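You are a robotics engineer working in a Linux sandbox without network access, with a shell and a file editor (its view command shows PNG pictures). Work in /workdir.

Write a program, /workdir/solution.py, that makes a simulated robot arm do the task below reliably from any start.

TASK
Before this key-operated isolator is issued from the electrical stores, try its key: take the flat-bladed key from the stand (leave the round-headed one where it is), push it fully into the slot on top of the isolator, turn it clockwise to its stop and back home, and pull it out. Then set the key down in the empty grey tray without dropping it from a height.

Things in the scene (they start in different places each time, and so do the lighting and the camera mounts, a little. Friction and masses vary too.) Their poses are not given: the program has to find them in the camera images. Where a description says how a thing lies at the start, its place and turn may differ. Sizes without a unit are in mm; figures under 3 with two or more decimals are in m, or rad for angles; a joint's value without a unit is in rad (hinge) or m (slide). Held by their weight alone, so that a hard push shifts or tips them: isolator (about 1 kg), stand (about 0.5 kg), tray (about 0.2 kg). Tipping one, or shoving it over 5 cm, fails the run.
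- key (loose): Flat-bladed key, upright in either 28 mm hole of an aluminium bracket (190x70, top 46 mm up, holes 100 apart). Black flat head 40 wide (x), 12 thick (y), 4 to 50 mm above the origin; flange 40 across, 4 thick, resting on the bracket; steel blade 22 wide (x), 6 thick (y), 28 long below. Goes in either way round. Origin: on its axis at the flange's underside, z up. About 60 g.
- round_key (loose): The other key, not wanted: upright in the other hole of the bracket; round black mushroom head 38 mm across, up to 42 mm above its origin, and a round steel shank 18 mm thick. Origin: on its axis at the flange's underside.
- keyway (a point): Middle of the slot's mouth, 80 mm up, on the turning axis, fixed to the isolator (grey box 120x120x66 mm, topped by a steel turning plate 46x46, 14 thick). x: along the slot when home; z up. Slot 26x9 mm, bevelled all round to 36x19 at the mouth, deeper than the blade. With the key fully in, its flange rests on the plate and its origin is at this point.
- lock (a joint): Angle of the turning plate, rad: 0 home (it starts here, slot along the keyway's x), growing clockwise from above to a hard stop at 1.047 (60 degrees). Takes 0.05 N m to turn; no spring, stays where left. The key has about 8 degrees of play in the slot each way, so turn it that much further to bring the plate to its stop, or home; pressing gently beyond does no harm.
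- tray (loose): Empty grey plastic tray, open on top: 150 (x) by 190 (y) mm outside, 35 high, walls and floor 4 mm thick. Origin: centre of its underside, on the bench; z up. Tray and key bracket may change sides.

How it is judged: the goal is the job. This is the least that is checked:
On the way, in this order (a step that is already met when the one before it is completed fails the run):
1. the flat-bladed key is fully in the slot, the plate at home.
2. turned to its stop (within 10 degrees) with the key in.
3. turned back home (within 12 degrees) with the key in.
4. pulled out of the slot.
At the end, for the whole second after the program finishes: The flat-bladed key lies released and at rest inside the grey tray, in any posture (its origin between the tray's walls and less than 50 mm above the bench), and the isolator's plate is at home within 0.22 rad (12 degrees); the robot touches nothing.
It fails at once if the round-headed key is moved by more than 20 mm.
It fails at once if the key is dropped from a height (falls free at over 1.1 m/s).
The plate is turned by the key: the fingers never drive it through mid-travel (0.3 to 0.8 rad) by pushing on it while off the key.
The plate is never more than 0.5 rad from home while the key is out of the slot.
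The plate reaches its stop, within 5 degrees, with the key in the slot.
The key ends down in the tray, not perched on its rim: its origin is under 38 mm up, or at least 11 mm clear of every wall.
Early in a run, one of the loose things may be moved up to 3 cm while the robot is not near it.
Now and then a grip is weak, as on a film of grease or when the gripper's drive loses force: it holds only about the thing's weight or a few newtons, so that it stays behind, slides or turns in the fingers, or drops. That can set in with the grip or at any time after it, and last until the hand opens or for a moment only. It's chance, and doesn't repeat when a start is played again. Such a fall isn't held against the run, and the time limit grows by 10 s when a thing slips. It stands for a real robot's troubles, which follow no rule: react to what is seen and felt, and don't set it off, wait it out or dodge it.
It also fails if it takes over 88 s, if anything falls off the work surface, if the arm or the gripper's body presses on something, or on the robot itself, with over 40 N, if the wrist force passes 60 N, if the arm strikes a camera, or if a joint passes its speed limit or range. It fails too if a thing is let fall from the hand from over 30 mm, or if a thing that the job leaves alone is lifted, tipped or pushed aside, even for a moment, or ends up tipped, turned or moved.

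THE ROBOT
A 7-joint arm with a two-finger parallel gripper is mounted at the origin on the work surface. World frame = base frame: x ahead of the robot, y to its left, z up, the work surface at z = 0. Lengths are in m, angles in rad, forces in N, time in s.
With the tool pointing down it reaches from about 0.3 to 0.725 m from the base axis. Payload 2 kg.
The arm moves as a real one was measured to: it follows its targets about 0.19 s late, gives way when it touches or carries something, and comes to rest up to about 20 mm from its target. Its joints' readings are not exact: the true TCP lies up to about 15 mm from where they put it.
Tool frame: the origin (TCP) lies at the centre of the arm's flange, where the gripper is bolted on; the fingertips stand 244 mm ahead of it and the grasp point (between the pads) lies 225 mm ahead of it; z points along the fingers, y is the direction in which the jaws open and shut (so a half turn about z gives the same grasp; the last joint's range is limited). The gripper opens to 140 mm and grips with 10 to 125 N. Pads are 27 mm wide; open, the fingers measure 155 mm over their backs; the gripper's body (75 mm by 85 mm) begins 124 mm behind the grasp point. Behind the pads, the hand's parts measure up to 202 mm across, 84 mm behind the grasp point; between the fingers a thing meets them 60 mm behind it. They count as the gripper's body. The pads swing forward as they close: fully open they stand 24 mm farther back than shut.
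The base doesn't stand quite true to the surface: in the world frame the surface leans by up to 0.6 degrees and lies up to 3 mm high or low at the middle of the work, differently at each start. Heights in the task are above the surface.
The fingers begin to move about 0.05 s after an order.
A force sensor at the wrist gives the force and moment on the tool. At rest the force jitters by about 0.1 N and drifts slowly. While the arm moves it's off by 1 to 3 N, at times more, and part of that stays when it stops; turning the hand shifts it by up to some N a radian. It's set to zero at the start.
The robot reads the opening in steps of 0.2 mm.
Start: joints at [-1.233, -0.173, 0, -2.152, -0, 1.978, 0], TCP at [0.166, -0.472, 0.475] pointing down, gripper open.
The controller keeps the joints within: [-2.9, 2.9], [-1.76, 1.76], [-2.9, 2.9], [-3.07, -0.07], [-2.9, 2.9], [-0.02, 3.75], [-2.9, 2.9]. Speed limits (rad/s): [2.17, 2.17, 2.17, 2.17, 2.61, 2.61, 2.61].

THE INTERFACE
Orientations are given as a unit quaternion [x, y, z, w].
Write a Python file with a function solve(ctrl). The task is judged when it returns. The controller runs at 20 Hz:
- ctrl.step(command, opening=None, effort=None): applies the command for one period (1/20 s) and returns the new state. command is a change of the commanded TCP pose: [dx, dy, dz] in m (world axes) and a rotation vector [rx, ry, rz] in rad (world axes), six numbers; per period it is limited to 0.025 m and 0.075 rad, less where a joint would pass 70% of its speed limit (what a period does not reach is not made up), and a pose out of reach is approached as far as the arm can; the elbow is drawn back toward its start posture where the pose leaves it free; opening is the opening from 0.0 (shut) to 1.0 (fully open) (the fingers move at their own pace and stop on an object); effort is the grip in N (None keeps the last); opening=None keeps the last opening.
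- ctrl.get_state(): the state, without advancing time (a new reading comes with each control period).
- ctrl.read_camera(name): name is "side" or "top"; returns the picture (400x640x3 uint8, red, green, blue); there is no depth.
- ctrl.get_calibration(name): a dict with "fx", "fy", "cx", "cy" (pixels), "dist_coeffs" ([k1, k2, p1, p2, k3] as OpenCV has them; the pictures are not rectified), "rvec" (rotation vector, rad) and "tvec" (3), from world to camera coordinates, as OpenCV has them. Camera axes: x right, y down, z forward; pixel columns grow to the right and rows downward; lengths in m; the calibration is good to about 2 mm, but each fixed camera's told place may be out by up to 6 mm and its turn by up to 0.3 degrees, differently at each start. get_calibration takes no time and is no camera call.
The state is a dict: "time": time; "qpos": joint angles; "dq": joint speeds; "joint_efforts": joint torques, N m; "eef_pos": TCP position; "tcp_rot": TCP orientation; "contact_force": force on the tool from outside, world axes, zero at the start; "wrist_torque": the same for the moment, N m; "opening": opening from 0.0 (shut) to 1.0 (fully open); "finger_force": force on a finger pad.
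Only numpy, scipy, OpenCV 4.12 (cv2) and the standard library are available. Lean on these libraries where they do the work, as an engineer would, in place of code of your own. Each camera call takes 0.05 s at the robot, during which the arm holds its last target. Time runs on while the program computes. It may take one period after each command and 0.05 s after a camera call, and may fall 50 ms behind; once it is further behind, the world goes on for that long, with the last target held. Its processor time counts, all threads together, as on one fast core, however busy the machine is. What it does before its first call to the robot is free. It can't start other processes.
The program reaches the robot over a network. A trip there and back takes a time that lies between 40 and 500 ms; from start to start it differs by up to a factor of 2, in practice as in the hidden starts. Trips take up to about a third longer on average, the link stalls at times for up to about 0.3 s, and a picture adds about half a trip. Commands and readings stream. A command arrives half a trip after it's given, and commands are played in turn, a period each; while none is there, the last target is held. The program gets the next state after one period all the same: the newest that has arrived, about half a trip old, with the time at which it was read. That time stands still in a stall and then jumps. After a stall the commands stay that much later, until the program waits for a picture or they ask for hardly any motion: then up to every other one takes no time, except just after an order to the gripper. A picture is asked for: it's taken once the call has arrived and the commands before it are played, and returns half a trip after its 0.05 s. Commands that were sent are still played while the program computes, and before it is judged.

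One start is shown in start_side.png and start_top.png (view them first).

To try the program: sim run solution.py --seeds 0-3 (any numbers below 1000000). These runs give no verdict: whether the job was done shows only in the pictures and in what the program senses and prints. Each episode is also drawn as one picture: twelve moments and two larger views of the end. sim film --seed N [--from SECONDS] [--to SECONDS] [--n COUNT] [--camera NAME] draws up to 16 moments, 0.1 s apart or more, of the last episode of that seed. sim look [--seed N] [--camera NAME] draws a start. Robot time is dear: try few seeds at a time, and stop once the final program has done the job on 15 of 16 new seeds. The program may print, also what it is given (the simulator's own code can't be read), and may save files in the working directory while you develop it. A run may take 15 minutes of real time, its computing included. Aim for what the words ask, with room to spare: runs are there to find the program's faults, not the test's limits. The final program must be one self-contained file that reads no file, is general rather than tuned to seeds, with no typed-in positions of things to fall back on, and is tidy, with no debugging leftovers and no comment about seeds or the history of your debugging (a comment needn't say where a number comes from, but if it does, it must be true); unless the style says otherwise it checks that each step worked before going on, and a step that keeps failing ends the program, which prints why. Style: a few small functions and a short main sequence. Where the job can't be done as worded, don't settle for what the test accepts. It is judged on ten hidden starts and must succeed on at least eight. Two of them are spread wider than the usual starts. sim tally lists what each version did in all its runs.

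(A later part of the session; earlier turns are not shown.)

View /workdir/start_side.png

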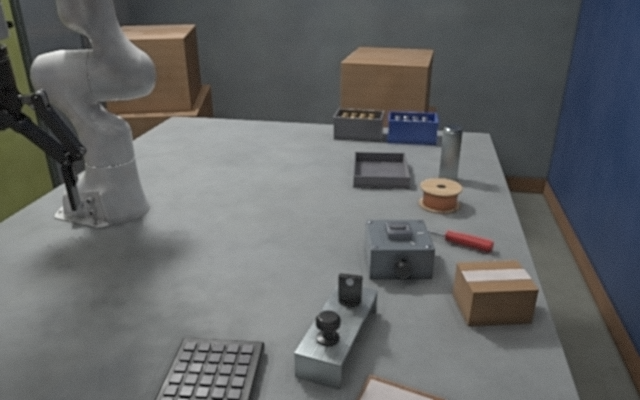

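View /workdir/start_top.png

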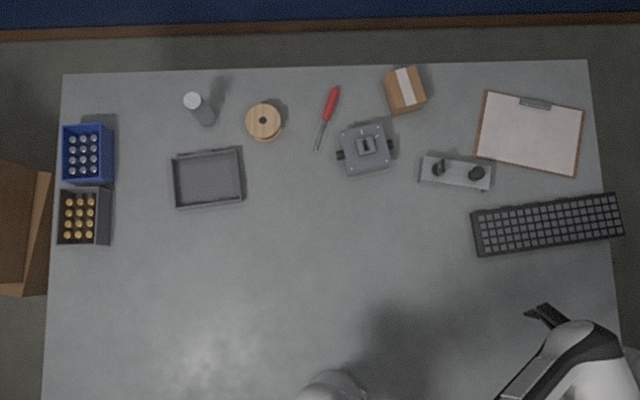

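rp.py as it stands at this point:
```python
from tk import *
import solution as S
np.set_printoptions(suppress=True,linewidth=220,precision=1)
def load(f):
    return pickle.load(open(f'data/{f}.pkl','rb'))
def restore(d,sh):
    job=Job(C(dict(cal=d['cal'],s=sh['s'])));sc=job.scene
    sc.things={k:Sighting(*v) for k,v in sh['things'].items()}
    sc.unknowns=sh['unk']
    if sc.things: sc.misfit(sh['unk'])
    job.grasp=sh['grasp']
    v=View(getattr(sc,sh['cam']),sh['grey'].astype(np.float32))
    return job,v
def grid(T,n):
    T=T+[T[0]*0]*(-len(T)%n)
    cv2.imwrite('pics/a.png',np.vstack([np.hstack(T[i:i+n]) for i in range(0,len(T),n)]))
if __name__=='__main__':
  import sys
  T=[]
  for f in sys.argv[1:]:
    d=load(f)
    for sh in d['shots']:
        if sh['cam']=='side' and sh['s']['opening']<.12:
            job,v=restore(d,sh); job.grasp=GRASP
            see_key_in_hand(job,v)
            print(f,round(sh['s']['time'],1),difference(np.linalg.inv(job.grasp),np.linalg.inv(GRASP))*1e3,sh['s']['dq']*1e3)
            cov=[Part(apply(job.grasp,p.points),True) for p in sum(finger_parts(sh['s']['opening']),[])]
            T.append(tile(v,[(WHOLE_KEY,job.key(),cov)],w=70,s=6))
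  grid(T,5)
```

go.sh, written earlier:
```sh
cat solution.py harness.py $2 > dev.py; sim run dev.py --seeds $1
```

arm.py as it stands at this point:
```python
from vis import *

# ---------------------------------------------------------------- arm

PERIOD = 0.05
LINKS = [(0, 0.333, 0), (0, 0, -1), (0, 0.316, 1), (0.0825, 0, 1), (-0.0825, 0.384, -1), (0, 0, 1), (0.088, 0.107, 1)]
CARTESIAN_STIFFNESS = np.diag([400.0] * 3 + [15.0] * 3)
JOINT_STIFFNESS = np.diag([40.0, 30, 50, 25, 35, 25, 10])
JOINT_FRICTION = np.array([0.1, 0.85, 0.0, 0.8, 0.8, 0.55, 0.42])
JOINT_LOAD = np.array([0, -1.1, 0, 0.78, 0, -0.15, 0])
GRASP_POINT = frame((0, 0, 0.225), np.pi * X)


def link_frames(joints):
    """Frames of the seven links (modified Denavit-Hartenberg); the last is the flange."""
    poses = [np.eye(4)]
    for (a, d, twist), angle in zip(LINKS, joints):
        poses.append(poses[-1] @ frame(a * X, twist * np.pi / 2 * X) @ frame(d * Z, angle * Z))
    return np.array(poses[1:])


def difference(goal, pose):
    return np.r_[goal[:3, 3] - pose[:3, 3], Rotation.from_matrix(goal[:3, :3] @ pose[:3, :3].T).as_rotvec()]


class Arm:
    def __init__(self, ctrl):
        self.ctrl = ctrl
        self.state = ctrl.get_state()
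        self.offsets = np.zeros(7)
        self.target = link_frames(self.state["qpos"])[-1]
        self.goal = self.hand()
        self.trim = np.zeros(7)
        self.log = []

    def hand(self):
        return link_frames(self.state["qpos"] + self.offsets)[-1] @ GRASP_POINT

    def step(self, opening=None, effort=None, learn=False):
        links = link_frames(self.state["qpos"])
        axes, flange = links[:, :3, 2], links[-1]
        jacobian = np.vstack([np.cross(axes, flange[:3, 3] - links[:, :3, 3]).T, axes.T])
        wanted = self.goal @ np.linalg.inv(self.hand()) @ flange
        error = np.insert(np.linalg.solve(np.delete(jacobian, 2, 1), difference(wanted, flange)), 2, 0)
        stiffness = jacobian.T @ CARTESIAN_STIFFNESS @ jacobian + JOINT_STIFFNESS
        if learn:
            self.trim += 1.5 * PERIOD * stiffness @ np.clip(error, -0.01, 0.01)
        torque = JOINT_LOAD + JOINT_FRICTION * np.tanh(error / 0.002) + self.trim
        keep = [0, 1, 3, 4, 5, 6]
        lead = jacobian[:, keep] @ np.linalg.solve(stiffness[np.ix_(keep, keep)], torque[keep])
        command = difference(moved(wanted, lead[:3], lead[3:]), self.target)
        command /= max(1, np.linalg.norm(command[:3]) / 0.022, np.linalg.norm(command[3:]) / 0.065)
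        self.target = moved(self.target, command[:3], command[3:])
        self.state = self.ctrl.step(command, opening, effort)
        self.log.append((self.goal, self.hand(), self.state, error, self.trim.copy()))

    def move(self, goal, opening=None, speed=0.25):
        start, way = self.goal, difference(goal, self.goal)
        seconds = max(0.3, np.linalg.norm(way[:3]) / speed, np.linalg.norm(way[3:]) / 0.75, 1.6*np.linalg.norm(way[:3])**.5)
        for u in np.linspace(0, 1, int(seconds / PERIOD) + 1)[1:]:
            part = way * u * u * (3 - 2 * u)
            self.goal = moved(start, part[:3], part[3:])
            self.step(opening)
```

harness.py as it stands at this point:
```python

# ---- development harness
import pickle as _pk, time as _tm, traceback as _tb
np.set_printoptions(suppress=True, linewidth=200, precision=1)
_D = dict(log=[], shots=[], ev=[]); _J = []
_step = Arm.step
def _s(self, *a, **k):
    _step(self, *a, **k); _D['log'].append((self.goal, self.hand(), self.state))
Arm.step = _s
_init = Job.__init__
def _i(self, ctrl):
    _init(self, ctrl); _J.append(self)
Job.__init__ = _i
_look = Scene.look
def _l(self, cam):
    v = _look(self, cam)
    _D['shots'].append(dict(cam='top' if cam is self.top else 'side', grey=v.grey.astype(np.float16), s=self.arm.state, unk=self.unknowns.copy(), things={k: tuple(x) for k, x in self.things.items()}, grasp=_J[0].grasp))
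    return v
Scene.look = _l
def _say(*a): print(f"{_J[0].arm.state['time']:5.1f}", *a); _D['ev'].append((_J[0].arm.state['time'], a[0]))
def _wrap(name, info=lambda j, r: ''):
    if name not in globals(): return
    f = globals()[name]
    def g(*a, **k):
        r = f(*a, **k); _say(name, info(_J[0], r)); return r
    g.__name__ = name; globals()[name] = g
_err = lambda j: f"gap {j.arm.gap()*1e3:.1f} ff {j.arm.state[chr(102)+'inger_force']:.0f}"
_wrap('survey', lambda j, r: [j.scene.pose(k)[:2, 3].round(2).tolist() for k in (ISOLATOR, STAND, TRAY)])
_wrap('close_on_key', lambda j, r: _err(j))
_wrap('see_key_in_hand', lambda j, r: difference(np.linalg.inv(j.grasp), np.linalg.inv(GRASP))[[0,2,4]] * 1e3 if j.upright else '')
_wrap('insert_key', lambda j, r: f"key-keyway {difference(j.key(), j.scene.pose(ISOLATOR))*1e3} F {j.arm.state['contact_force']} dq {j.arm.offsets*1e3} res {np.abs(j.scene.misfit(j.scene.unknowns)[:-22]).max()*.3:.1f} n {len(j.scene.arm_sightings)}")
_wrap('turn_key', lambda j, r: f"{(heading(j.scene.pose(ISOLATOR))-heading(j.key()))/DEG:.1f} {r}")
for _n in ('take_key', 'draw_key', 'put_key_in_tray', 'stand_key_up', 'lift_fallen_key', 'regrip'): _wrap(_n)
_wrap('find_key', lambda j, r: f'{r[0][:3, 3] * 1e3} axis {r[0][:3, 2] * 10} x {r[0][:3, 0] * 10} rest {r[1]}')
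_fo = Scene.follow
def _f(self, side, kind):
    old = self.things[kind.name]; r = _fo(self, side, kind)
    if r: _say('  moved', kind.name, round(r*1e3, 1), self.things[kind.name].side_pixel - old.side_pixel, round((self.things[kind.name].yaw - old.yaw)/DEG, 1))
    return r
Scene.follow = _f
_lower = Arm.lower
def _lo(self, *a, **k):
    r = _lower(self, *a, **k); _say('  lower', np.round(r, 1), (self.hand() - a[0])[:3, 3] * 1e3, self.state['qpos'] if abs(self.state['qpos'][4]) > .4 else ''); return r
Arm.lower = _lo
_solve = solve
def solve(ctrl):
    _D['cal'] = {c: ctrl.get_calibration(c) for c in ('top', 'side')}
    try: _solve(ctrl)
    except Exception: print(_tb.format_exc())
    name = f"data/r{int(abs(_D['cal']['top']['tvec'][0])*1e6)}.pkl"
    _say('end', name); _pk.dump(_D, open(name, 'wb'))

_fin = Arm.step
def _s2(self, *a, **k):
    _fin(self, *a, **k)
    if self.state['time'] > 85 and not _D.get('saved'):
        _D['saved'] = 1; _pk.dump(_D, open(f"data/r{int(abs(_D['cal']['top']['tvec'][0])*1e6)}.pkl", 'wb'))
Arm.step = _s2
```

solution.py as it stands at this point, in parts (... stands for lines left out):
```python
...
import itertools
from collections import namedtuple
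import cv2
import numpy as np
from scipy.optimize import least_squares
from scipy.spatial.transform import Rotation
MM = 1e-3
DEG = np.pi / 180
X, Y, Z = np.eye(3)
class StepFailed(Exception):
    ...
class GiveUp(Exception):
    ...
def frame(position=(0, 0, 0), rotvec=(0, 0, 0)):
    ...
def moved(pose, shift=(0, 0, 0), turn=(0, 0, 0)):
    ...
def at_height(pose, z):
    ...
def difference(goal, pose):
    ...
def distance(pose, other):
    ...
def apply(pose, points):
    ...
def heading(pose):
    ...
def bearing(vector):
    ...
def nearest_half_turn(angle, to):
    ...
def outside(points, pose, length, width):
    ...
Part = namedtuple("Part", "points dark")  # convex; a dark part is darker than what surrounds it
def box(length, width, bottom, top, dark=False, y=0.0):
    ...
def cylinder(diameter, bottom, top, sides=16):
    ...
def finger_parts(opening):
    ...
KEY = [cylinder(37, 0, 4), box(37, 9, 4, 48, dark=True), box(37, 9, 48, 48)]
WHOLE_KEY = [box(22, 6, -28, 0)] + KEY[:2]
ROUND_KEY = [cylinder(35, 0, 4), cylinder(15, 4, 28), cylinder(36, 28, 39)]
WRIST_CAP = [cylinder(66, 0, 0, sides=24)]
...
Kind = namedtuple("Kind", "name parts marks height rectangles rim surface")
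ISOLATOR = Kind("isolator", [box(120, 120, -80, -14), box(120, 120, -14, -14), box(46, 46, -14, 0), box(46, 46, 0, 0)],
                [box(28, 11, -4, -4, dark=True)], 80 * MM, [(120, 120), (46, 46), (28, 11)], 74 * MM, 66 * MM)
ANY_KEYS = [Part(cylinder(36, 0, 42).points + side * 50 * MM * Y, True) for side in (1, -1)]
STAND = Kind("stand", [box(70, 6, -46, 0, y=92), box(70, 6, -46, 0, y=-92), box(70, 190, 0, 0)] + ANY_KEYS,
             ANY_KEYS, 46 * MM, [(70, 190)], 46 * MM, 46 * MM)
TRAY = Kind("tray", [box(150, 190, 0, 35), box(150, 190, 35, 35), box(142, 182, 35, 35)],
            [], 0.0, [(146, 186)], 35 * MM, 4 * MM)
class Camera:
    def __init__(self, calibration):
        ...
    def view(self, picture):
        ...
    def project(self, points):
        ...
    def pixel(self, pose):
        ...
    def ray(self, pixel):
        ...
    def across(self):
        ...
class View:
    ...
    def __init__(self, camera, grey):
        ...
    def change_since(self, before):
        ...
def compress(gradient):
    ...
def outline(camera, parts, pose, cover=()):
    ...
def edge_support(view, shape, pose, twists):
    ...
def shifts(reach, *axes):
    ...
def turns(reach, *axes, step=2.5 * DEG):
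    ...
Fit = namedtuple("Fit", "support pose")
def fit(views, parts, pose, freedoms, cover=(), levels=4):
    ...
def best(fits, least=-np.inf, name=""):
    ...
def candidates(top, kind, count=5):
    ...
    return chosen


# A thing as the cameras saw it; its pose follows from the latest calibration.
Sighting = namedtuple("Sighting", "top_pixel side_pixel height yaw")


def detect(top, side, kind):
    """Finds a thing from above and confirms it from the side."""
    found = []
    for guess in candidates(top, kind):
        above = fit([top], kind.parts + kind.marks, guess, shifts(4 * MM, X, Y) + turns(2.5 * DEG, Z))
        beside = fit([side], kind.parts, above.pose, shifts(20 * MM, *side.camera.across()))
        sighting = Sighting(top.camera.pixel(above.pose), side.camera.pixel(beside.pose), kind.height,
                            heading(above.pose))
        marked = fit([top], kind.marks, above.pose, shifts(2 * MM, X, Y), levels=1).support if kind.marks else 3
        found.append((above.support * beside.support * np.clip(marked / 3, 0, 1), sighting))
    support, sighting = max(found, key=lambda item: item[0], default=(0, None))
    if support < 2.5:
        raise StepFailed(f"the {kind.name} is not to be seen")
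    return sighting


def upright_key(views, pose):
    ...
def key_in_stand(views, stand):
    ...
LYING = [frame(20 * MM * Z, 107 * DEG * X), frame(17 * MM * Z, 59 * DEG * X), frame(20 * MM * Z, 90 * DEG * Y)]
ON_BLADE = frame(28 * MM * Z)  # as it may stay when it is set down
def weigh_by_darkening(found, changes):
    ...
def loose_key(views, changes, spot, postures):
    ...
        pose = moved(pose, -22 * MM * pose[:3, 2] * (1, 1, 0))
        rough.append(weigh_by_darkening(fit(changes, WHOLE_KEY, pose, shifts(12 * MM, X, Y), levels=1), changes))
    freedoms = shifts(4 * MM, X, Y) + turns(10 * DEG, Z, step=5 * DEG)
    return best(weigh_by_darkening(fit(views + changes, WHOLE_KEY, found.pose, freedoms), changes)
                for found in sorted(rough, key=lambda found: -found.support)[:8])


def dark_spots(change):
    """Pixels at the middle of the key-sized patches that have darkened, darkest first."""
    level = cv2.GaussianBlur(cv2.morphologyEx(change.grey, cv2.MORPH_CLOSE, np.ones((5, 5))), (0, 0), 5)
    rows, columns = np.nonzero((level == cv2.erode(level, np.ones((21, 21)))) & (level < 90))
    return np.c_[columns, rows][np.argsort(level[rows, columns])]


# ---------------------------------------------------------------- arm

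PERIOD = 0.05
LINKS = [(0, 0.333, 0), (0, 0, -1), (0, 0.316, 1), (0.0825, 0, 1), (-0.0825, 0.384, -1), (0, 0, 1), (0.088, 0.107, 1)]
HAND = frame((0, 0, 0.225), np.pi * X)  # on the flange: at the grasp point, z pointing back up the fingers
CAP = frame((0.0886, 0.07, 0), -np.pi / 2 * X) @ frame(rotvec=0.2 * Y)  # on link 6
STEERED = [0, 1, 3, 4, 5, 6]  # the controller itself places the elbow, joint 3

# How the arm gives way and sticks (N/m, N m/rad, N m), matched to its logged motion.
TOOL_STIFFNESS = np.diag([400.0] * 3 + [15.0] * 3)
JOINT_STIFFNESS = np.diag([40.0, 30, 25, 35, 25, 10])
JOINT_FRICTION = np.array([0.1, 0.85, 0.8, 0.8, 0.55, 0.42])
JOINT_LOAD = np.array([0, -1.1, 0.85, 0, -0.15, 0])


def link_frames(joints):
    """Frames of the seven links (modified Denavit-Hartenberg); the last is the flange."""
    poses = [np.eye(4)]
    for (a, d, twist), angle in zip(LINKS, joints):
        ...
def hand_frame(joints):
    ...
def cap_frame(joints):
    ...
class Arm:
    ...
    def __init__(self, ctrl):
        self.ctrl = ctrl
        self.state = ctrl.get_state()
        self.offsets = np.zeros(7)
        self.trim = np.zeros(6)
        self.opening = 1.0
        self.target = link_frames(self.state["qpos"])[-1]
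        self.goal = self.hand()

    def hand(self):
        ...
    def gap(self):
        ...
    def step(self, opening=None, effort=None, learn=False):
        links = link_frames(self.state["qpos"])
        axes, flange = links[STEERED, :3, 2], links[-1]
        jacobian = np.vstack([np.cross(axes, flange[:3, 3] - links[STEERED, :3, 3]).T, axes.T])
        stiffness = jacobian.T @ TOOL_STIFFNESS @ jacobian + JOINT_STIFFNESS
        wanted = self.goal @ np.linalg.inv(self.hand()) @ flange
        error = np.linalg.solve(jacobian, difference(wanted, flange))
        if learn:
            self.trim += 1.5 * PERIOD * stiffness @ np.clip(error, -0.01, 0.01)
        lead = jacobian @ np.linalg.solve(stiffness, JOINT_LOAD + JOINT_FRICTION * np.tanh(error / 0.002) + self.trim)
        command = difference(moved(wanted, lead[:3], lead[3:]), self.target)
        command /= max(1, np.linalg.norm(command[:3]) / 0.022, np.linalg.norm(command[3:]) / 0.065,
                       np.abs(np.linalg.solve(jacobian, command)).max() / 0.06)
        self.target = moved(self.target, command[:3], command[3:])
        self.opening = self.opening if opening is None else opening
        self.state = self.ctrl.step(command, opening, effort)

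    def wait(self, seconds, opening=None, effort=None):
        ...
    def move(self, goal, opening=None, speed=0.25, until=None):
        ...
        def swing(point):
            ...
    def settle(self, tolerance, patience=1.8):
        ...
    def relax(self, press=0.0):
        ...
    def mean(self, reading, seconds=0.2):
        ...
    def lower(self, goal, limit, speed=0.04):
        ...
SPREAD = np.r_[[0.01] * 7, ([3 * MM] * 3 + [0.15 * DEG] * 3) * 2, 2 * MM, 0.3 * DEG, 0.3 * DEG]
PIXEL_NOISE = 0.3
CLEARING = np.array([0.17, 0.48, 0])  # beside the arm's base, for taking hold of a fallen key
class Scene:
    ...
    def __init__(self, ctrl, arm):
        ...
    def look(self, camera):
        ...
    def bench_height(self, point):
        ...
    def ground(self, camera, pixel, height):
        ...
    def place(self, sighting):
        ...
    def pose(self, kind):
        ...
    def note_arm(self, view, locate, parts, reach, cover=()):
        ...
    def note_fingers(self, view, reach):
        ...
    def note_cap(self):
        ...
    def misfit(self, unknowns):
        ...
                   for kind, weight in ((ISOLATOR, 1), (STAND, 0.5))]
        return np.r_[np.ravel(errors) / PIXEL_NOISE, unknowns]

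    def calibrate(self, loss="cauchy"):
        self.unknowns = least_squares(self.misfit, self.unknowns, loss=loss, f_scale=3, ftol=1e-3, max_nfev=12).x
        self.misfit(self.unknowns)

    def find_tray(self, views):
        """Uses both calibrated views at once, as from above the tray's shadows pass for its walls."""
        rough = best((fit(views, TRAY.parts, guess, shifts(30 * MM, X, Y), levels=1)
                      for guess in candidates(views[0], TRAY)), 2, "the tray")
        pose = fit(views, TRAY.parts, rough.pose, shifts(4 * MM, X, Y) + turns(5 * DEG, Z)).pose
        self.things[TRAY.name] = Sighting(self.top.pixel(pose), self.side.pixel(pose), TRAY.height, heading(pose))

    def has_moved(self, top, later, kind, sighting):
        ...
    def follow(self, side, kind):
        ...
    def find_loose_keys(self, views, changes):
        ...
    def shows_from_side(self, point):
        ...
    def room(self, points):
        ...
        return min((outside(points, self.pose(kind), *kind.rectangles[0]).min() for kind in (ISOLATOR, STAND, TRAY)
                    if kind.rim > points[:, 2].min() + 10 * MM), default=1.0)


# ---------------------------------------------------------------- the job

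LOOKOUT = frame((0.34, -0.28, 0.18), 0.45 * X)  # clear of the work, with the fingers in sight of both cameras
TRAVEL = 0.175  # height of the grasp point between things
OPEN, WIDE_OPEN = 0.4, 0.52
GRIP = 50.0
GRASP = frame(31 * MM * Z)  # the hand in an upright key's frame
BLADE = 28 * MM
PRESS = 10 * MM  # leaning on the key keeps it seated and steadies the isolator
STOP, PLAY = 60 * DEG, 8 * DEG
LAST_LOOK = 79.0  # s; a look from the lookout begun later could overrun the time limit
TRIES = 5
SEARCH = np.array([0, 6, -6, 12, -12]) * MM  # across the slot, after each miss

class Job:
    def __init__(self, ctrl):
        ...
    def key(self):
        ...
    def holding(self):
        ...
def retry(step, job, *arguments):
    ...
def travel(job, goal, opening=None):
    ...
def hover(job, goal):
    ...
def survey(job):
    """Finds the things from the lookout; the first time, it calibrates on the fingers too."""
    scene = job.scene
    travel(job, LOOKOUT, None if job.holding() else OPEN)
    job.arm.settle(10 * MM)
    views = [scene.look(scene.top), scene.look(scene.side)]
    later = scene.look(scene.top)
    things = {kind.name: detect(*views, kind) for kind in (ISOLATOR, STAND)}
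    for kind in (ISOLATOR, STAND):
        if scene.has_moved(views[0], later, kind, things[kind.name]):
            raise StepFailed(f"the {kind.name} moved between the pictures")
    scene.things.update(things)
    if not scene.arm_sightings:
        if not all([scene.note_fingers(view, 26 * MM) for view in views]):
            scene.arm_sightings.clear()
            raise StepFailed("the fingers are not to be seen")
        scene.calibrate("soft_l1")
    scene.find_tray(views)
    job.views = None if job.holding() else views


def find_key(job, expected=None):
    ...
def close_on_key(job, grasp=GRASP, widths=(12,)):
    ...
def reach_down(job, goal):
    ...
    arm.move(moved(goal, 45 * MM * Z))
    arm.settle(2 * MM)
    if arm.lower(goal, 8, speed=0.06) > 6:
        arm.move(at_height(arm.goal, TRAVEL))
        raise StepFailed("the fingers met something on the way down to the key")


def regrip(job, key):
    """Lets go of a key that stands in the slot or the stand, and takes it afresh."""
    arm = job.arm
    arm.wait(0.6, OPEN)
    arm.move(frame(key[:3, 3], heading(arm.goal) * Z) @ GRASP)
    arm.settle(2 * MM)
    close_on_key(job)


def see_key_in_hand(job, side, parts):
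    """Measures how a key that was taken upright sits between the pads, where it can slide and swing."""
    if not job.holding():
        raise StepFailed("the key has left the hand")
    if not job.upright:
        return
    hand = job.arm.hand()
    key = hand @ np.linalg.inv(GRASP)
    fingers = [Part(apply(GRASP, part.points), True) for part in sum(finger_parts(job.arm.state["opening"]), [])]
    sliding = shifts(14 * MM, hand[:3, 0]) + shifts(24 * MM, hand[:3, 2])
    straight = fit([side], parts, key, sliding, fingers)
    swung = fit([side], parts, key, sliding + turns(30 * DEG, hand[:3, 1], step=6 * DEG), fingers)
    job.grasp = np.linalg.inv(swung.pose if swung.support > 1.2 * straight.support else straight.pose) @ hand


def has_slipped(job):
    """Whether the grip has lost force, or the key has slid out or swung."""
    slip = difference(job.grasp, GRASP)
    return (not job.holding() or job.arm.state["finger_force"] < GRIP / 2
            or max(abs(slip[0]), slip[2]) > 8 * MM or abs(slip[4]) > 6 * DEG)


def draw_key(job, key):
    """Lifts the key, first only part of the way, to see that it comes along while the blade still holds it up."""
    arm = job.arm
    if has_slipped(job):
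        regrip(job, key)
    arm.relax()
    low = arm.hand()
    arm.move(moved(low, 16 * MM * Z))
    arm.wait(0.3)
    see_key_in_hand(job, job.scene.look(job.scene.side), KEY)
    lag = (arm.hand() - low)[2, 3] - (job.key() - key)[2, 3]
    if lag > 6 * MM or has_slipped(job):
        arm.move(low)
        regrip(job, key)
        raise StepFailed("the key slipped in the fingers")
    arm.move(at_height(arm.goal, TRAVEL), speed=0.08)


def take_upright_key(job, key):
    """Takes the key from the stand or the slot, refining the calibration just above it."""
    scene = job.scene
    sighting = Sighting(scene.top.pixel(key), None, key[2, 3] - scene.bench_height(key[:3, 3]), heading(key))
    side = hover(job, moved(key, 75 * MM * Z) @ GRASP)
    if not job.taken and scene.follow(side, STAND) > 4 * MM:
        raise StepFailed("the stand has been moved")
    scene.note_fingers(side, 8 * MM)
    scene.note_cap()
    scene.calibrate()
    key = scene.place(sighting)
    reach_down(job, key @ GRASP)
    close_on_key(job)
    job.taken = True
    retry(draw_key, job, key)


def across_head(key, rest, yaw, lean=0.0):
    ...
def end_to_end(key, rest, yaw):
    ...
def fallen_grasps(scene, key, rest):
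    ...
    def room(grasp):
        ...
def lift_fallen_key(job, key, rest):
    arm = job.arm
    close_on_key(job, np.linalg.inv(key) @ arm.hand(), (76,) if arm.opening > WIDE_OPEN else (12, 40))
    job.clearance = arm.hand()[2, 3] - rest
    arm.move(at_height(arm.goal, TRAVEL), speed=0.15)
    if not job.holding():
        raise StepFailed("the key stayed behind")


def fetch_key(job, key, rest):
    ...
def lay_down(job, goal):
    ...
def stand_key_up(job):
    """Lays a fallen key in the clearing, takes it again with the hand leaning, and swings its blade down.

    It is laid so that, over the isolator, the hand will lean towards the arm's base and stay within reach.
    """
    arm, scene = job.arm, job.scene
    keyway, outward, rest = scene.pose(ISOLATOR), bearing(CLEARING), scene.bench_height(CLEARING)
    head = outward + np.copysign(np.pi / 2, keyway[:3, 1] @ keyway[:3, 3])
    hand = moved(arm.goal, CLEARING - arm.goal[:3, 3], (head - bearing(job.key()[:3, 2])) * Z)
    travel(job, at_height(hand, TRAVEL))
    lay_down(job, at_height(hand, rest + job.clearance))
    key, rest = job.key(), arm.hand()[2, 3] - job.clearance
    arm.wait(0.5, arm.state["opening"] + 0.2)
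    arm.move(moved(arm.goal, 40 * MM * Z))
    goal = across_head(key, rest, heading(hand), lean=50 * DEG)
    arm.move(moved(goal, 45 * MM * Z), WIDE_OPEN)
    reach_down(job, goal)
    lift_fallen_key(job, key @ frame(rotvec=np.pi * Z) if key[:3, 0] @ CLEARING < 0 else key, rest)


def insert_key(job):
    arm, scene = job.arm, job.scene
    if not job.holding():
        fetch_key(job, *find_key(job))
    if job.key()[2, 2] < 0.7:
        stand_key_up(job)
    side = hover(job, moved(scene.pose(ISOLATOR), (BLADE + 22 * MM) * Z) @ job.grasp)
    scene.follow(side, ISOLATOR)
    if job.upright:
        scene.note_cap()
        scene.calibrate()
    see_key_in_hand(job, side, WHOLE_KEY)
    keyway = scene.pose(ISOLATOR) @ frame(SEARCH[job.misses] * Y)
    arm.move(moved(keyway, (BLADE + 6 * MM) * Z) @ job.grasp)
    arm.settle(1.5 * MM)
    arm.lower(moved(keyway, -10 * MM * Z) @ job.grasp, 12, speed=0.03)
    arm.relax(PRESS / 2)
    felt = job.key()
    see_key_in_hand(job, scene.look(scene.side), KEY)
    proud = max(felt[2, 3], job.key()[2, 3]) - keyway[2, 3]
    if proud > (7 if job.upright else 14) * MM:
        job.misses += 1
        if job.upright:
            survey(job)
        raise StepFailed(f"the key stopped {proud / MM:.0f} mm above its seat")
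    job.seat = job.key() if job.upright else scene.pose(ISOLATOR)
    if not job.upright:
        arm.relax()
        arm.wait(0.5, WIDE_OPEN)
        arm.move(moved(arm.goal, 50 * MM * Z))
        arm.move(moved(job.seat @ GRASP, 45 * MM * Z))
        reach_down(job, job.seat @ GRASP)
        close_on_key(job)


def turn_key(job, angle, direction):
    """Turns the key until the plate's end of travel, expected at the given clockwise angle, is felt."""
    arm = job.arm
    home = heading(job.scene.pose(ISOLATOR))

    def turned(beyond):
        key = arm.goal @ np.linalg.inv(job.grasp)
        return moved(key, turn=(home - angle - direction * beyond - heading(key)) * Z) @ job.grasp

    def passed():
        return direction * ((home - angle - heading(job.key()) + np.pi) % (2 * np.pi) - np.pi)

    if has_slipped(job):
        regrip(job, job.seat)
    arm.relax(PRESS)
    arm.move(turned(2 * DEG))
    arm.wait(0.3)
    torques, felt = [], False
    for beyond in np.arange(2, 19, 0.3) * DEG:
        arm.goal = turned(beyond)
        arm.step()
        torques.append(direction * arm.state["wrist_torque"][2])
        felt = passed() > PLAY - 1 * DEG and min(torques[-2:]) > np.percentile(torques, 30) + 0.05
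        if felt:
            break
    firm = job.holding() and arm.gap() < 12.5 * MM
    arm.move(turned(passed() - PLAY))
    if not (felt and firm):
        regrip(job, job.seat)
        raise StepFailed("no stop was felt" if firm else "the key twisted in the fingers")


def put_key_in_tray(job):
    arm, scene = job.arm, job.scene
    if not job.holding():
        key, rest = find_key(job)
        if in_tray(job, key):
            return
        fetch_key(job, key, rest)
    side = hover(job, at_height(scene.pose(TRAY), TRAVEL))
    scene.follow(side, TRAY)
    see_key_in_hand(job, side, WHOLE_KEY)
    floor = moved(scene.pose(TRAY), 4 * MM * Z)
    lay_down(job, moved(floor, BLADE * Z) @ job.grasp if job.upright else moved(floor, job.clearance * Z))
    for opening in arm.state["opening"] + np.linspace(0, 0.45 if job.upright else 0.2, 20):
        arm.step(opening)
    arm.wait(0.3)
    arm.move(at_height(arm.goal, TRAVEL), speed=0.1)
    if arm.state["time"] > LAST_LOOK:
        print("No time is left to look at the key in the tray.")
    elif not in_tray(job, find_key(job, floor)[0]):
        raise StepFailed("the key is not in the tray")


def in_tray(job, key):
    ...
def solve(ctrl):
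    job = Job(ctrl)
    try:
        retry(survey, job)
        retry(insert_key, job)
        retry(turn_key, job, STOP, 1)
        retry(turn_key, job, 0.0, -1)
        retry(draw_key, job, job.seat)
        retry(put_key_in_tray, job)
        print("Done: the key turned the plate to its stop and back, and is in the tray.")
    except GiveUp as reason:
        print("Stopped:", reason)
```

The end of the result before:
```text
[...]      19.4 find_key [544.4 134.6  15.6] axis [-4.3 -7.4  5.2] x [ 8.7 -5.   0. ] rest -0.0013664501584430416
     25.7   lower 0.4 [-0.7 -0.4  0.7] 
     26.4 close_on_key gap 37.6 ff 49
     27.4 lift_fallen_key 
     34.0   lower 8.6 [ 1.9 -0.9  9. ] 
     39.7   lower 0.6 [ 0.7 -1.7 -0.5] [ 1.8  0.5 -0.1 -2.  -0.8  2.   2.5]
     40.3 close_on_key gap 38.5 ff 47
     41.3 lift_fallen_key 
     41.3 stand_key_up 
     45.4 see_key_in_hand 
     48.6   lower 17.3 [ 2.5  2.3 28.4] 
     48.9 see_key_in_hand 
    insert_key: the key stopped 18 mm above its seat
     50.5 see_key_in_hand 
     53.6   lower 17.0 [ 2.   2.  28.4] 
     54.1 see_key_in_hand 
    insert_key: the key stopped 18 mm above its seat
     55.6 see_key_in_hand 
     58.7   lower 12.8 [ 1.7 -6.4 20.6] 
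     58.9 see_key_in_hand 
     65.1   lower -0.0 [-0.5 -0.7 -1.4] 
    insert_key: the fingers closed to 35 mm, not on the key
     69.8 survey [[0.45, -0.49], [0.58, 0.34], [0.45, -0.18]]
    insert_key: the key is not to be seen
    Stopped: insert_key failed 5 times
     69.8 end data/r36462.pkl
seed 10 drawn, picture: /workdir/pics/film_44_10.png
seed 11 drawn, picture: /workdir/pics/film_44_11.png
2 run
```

```bash
cd /workdir; python3 - <<'E'
s=open('solution.py').read()
def rep(a,b):
    global s
    assert s.count(a)>=1,a
    s=s.replace(a,b)
def block(a,b,new):
    global s
    i=s.index(a);j=s.index(b,i+1);s=s[:i]+new+s[j:]
rep('''def detect(top, side, kind):
    """Finds a thing from above and confirms it from the side."""
    found = []
    for guess in candidates(top, kind):''','''def detect(top, side, kind, near=None):
    """Finds a thing from above, anywhere or near a pose, and confirms it from the side."""
    found = []
    for guess in (candidates(top, kind) if near is None
                  else [fit([top], kind.parts + kind.marks, near, shifts(36 * MM, X, Y), levels=1).pose]):''')
rep("    if support < 2.5:","    if support < 2.5 and near is None:")
rep("    def find_tray(self, views):","    def find_tray(self, views, near=None):")
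rep("for guess in candidates(views[0], TRAY)), 2,","for guess in (candidates(views[0], TRAY) if near is None else [near])), 1.5,")
rep("shifts(30 * MM, X, Y), levels=1)\n                      for guess","shifts(36 * MM, X, Y), levels=1)\n                      for guess")
rep("    things = {kind.name: detect(*views, kind) for kind in (ISOLATOR, STAND)}\n","""    near = {name: scene.place(thing) for name, thing in scene.things.items() if job.taken and not job.holding()}
    things = {kind.name: detect(*views, kind, near.get(kind.name)) for kind in (ISOLATOR, STAND)}
""")
rep("scene.find_tray(views)","scene.find_tray(views, near.get(TRAY.name))")
rep('''def dark_spots''','''def key_in_profile(side, key, rest):
    """Tells from the side how a key lies whose place and direction are known."""
    fits = []
    for posture in LYING:
        pose = frame((*key[:2, 3], rest), (bearing(key[:3, 2]) - bearing(posture[:3, 2])) * Z) @ posture
        fits.append(fit([side], WHOLE_KEY, pose, shifts(12 * MM, pose[:3, 2] * (1, 1, 0)) + shifts(4 * MM, Z)))
    return best(fits).pose


def dark_spots''')
rep('''    goal = across_head(key, rest, heading(hand), lean=50 * DEG)
    arm.move(moved(goal, 45 * MM * Z), WIDE_OPEN)
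    reach_down(job, goal)
''','''    arm.move(moved(across_head(key, rest, heading(hand), LEAN), 50 * MM * Z), WIDE_OPEN)
    key = key_in_profile(scene.look(scene.side), key, rest)
    reach_down(job, across_head(key, rest, heading(arm.goal), LEAN))
''')
rep("BLADE = 28","LEAN = 50 * DEG  # of the hand when it takes a fallen key in order to stand it up\nBLADE = 28")
open('solution.py','w').write(s)
E
cat >> harness.py <<'E'
_kp = key_in_profile
def key_in_profile(side, key, rest):
    r = _kp(side, key, rest); _say('profile', (r - key)[:3, 3] * 1e3, key[2, 2].round(1), r[2, 2].round(1))
    _D['prof'] = (len(_D['shots']) - 1, r); return r
E
sh go.sh 11-12 drop1.py
```

```text
seed 11: ran (77.88 s, 1.71 s of it while the program computed)
  peaks (forces smoothed over 0.04 s; joint_speed as a share of its limit): {'wrist_N': 9.13, 'joint_speed': 0.49}
  printed:
      3.0 survey [[0.51, 0.05], [0.58, 0.33], [0.45, -0.18]]
      3.0 find_key [561.3 285.8  45.5] axis [ 0.  0. 10.] x [ 9.7 -2.3  0. ] rest None
     11.6   lower -0.3 [0.1 0.6 1. ] 
     12.3 close_on_key gap 10.7 ff 49
     13.1 see_key_in_hand [0. 0. 0.]
     14.1 draw_key 
     15.9 FORCED DROP
    insert_key: forced
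     19.2 survey [[0.52, 0.03], [0.58, 0.34], [0.45, -0.18]]
     19.2 find_key [550.1 139.1  18.6] axis [-4.5 -8.4 -2.9] x [ 8.8 -4.7  0. ] rest -0.0013915686442281666
     24.6   lower 0.3 [-0.9  0.3  1.1] 
     25.3 close_on_key gap 36.9 ff 48
     26.2 lift_fallen_key 
     32.9   lower 8.9 [ 1.7 -0.8  8.8] 
     35.4 profile [-2.   0.7  4.8] -0.3 -0.3
     39.0   lower 2.1 [ 1.3 -0.8 -0.8] [ 1.8  0.5 -0.1 -2.  -0.8  2.   2.5]
    close_on_key: the grip is weak
     41.1 close_on_key gap 37.2 ff 51
     42.1 lift_fallen_key 
     42.1 stand_key_up 
     47.5 see_key_in_hand 
     51.9   lower -0.1 [ 1.2  5.2 38.4] [ 1.2 -0.8 -1.7 -2.5  0.4  2.6  1.2]
     52.0 see_key_in_hand 
    insert_key: the key stopped 28 mm above its seat
     56.6 see_key_in_hand 
     61.0   lower 0.2 [ 5.7  3.4 46.9] [ 1.2 -0.7 -1.6 -2.5  0.5  2.6  1.2]
     61.2 see_key_in_hand 
    insert_key: the key stopped 37 mm above its seat
     65.9 see_key_in_hand 
     71.0   lower 0.2 [ 2.2  4.4 56.3] [ 1.2 -0.7 -1.6 -2.5  0.5  2.5  1.1]
     71.2 see_key_in_hand 
    insert_key: the key stopped 47 mm above its seat
     72.0 see_key_in_hand 
     76.4   lower -0.1 [-6.9 -0.6 50.4] [ 1.2 -0.7 -1.6 -2.5  0.6  2.5  1.1]
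     76.5 see_key_in_hand 
    insert_key: the key stopped 41 mm above its seat
    Stopped: insert_key failed 5 times
     76.5 end data/r36462.pkl
seed 12: ran (31.6 s, 1.3 s of it while the program computed)
  peaks (forces smoothed over 0.04 s; joint_speed as a share of its limit): {'wrist_N': 3.26, 'joint_speed': 0.33}
  printed:
      3.1 survey [[0.56, 0.08], [0.62, -0.15], [0.52, 0.36]]
      3.1 find_key [ 633.2 -198.5   46. ] axis [ 0.  0. 10.] x [9.6 2.7 0. ] rest None
     10.8   lower -0.3 [-0.2  0.2  0.9] 
     11.4 close_on_key gap 10.7 ff 50
     12.3 see_key_in_hand [ -0.2 -13.5   0. ]
     15.7 close_on_key gap 10.7 ff 51
     15.7 regrip 
    draw_key: the key slipped in the fingers
     16.5 see_key_in_hand [ 0.3 -9.  -0. ]
     18.6 close_on_key gap 10.9 ff 50
     18.6 regrip 
    draw_key: the key slipped in the fingers
     19.5 see_key_in_hand [-0.2 -7.3 -0. ]
     22.8 close_on_key gap 10.7 ff 51
     22.8 regrip 
    draw_key: the key slipped in the fingers
     23.7 see_key_in_hand [ -1.3 -11.2  -0. ]
     25.8 close_on_key gap 10.7 ff 50
     25.8 regrip 
    draw_key: the key slipped in the fingers
     26.7 see_key_in_hand [ -0.8 -13.3   0. ]
     30.0 close_on_key gap 10.7 ff 51
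     30.0 regrip 
    draw_key: the key slipped in the fingers
    Stopped: draw_key failed 5 times
     30.0 end data/r24585.pkl
seed 11 drawn, picture: /workdir/pics/film_46_11.png
seed 12 drawn, picture: /workdir/pics/film_46_12.png
2 run
```

```bash
cd /workdir; cat > ih.py <<'E'
from rp import *
import sys
T=[]
for f in sys.argv[1:]:
    d=load(f);n=0
    for sh in d['shots']:
        if sh['cam']=='side' and .05<sh['s']['opening']<.12 and n<3:
            job,v=restore(d,sh); job.arm.opening=0;n+=1
            see_key_in_hand(job,v,KEY)
            cov=[Part(apply(job.grasp,p.points),True) for p in sum(finger_parts(sh['s']['opening']),[])]
            T.append(tile(v,[(KEY,job.key(),cov)],w=70,s=6));T.append(tile(v,[([box(1,1,0,0)],job.key())],w=70,s=6))
grid(T,4)
E
python3 ih.py r24585 r60585
```

View /workdir/pics/a.png

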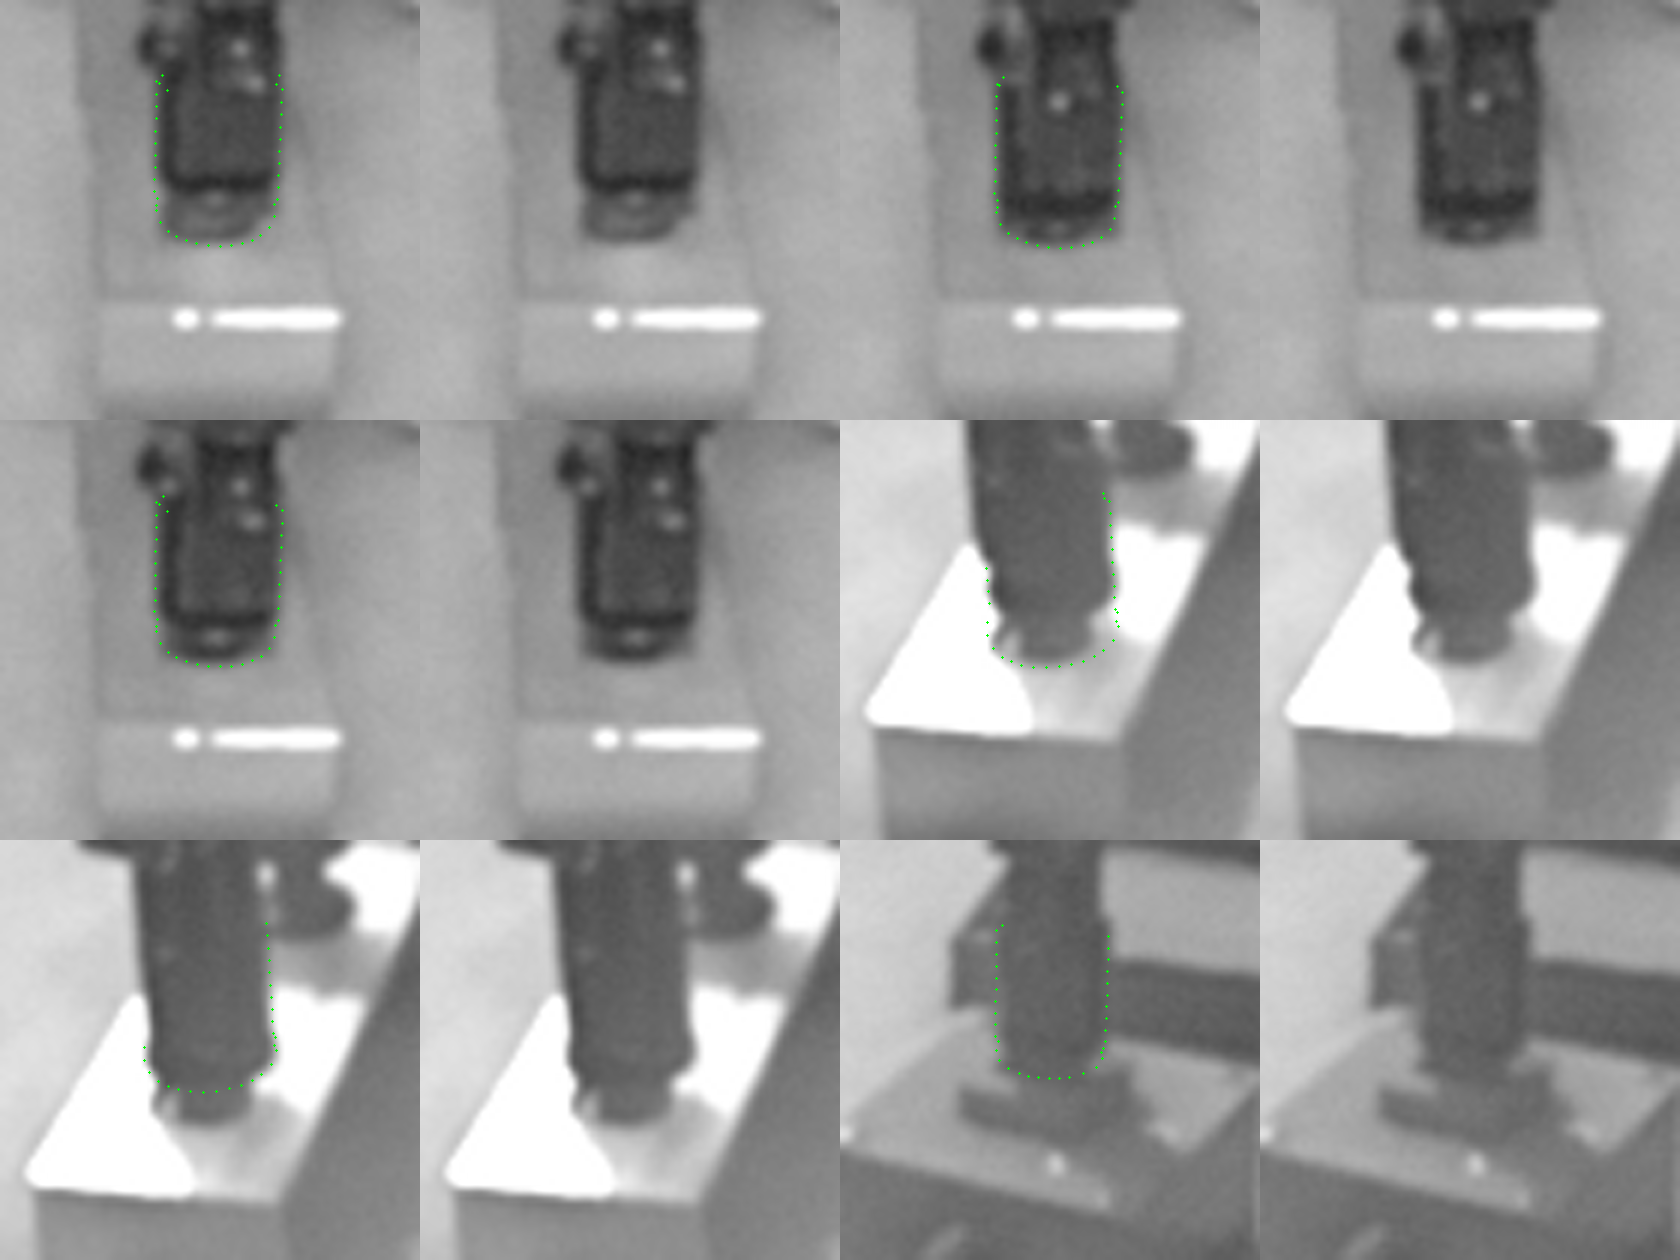

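```bash
cd /workdir; python3 - <<'E'
s=open('solution.py').read()
def rep(a,b):
    global s
    assert s.count(a)>=1,a
    s=s.replace(a,b)
def block(a,b,new):
    global s
    i=s.index(a);j=s.index(b,i+1);s=s[:i]+new+s[j:]
rep("STEERED = [0, 1, 3, 4, 5, 6]  # the controller itself places the elbow, joint 3\n","")
rep("links[STEERED, ","links[:, ")
rep("[40.0, 30, 25, 35, 25, 10]","[40.0, 30, 50, 25, 35, 25, 10]");rep("[0.1, 0.85, 0.8, 0.8, 0.55, 0.42]","[0.1, 0.85, 0.1, 0.8, 0.8, 0.55, 0.42]");rep("[0, -1.1, 0.85, 0, -0.15, 0]","[0, -1.1, 0, 0.85, 0, -0.15, 0]")
rep("self.trim = np.zeros(6)","self.trim = np.zeros(7)")
rep("        error = np.linalg.solve(jacobian, difference(wanted, flange))","        inverse = np.linalg.pinv(jacobian)\n        error = inverse @ difference(wanted, flange)")
rep("np.abs(np.linalg.solve(jacobian, command)).max() / 0.06","np.abs(inverse @ command).max() / 0.055")
block('def has_slipped','def take_upright_key','''def has_slipped(job):
    """Whether the grip has lost force, or the key has slid or swung."""
    slip = difference(job.grasp, GRASP)
    return (not job.holding() or job.arm.state["finger_force"] < GRIP / 2
            or np.abs(slip[[0, 2]]).max() > 6 * MM or abs(slip[4]) > 6 * DEG)


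def lift_key(job, speed):
    job.arm.relax()
    job.arm.move(at_height(job.arm.goal, TRAVEL), speed=speed)
    if not job.holding():
        raise StepFailed("the key stayed behind")


''')
rep("    retry(draw_key, job, key)\n","    lift_key(job, 0.08)\n")
rep('''    arm.move(at_height(arm.goal, TRAVEL), speed=0.15)
    if not job.holding():
        raise StepFailed("the key stayed behind")
''','''    lift_key(job, 0.15)
''')
rep("def see_key_in_hand(job, side, parts):","def see_key_in_hand(job, side, parts=WHOLE_KEY):");rep("see_key_in_hand(job, side, WHOLE_KEY)","see_key_in_hand(job, side)")
rep("(BLADE + 22 * MM)","(BLADE + 32 * MM)");rep("TRAVEL = 0.175","TRAVEL = 0.185")
block('    felt = job.key()','def turn_key','''    proud = job.key()[2, 3] - keyway[2, 3]
    if has_slipped(job):
        see_key_in_hand(job, scene.look(scene.side), KEY)
        proud = max(proud, job.key()[2, 3] - keyway[2, 3])
    if proud > (8 if job.upright else 11) * MM:
        job.misses += 1
        if job.upright:
            survey(job)
        raise StepFailed(f"the key stopped {proud / MM:.0f} mm above its seat")
    if job.upright:
        job.seat = at_height(job.key(), keyway[2, 3])
        job.grasp = np.linalg.inv(job.seat) @ arm.hand()
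    else:
        job.seat = scene.pose(ISOLATOR)
        arm.relax()
        arm.wait(0.5, WIDE_OPEN)
        arm.move(moved(arm.goal, 50 * MM * Z))
        reach_down(job, job.seat @ GRASP)
        close_on_key(job)


''')
rep('''def put_key_in_tray(job):
    arm, scene = job.arm, job.scene
    if not job.holding():''','''def pull_key(job):
    """Pulls the key out of the slot, taking it afresh if it slips or stays behind."""
    if not job.holding():
        key, rest = find_key(job)
        if not in_tray(job, key):
            fetch_key(job, key, rest)
        return
    if has_slipped(job):
        regrip(job, job.seat)
    lift_key(job, 0.06)


def put_key_in_tray(job):
    arm, scene = job.arm, job.scene
    if not job.holding():''')
rep('''    if not job.holding():
        key, rest = find_key(job)
        if not in_tray(job, key):
            fetch_key(job, key, rest)
        return
''','''    if not job.holding():
        return fetch_key(job, *find_key(job))
''')
rep("retry(draw_key, job, job.seat)","retry(pull_key, job)")
rep('''    """Lets go of a key that stands in the slot or the stand, and takes it afresh."""''','''    """Lets go of the key in the slot and takes it afresh."""''')
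rep("def regrip(job, key):","def regrip(job):");rep("regrip(job, job.seat)","regrip(job)");rep("frame(key[:3, 3], heading(arm.goal) * Z) @ GRASP","frame(job.seat[:3, 3], heading(arm.goal) * Z) @ GRASP")
open('solution.py','w').write(s)
h=open('harness.py').read()
h=h.replace("'draw_key'","'pull_key'")
open('harness.py','w').write(h)
E
sh go.sh 11-12 drop1.py
```

```text
seed 11: ran (66.9 s, 1.68 s of it while the program computed)
  peaks (forces smoothed over 0.04 s; joint_speed as a share of its limit): {'wrist_N': 20.24, 'joint_speed': 0.67}
  printed:
      3.0 survey [[0.51, 0.05], [0.58, 0.33], [0.45, -0.18]]
      3.0 find_key [561.3 285.8  45.5] axis [ 0.  0. 10.] x [ 9.7 -2.3  0. ] rest None
     12.1   lower 0.3 [-0.2 -0.1  0.7] 
     12.7 close_on_key gap 10.7 ff 50
     15.8 FORCED DROP
    insert_key: forced
     19.2 survey [[0.52, 0.03], [0.58, 0.34], [0.45, -0.18]]
     19.2 find_key [518.7 108.6  18.9] axis [ 6.2  7.3 -2.9] x [-7.6  6.5  0. ] rest -0.0010872270262004408
     24.6   lower 0.2 [-0.8  0.6  1.6] 
     25.3 close_on_key gap 38.3 ff 48
     26.4 lift_fallen_key 
     32.4   lower 5.3 [-0.7 -0.4  9. ] 
     34.7 profile [-0.5  0.2 -6.6] -0.3 0.0
     38.3   lower 1.6 [ 1.2  0.2 -0.7] [ 1.8  0.5 -0.1 -2.  -0.8  2.  -0.6]
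     38.9 close_on_key gap 36.9 ff 48
     40.0 lift_fallen_key 
     40.0 stand_key_up 
     44.7 see_key_in_hand 
     48.8   lower 19.8 [-1.3 -0.1 41.1] 
     49.0 see_key_in_hand 
    insert_key: the key stopped 31 mm above its seat
     50.5 see_key_in_hand 
     54.0   lower 16.7 [ 0.5  0.  41. ] 
     54.2 see_key_in_hand 
    insert_key: the key stopped 31 mm above its seat
     55.7   moved isolator 21.8 [-5.6  3.3] 1.6
     55.7 see_key_in_hand 
     59.5   lower 17.1 [ 0.6 -0.3 40.7] 
     59.7 see_key_in_hand 
    insert_key: the key stopped 31 mm above its seat
     61.2   moved isolator 24.0 [ 5.8 -3.8] -0.6
     61.2 see_key_in_hand 
     65.4   lower 18.5 [-1.7 -0.9 41.5] 
     65.5 see_key_in_hand 
    insert_key: the key stopped 32 mm above its seat
    Stopped: insert_key failed 5 times
     65.5 end data/r36462.pkl
seed 12: stopped at 25.24 s: the force at the wrist passed 60 N (25.24 s, 1.81 s of it while the program computed)
  peaks (forces smoothed over 0.04 s; joint_speed as a share of its limit): {'wrist_N': 60.01, 'joint_speed': 0.33}
  printed:
      3.1 survey [[0.56, 0.08], [0.62, -0.15], [0.52, 0.36]]
      3.1 find_key [ 633.2 -198.7   46. ] axis [ 0.  0. 10.] x [9.6 2.7 0. ] rest None
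     10.8   lower -0.1 [-0.1  0.5  0.8] 
     11.4 close_on_key gap 10.7 ff 51
     14.6 FORCED DROP
    insert_key: forced
     17.5 survey [[0.58, 0.09], [0.63, -0.15], [0.52, 0.36]]
     17.5 find_key [598.6 158.1  20.1] axis [10.   0.1  0. ] x [  0.   0. -10.] rest 0.00014923697411085846
seed 11 drawn, picture: /workdir/pics/film_48_11.png
seed 12 drawn, picture: /workdir/pics/film_48_12.png
2 run
```

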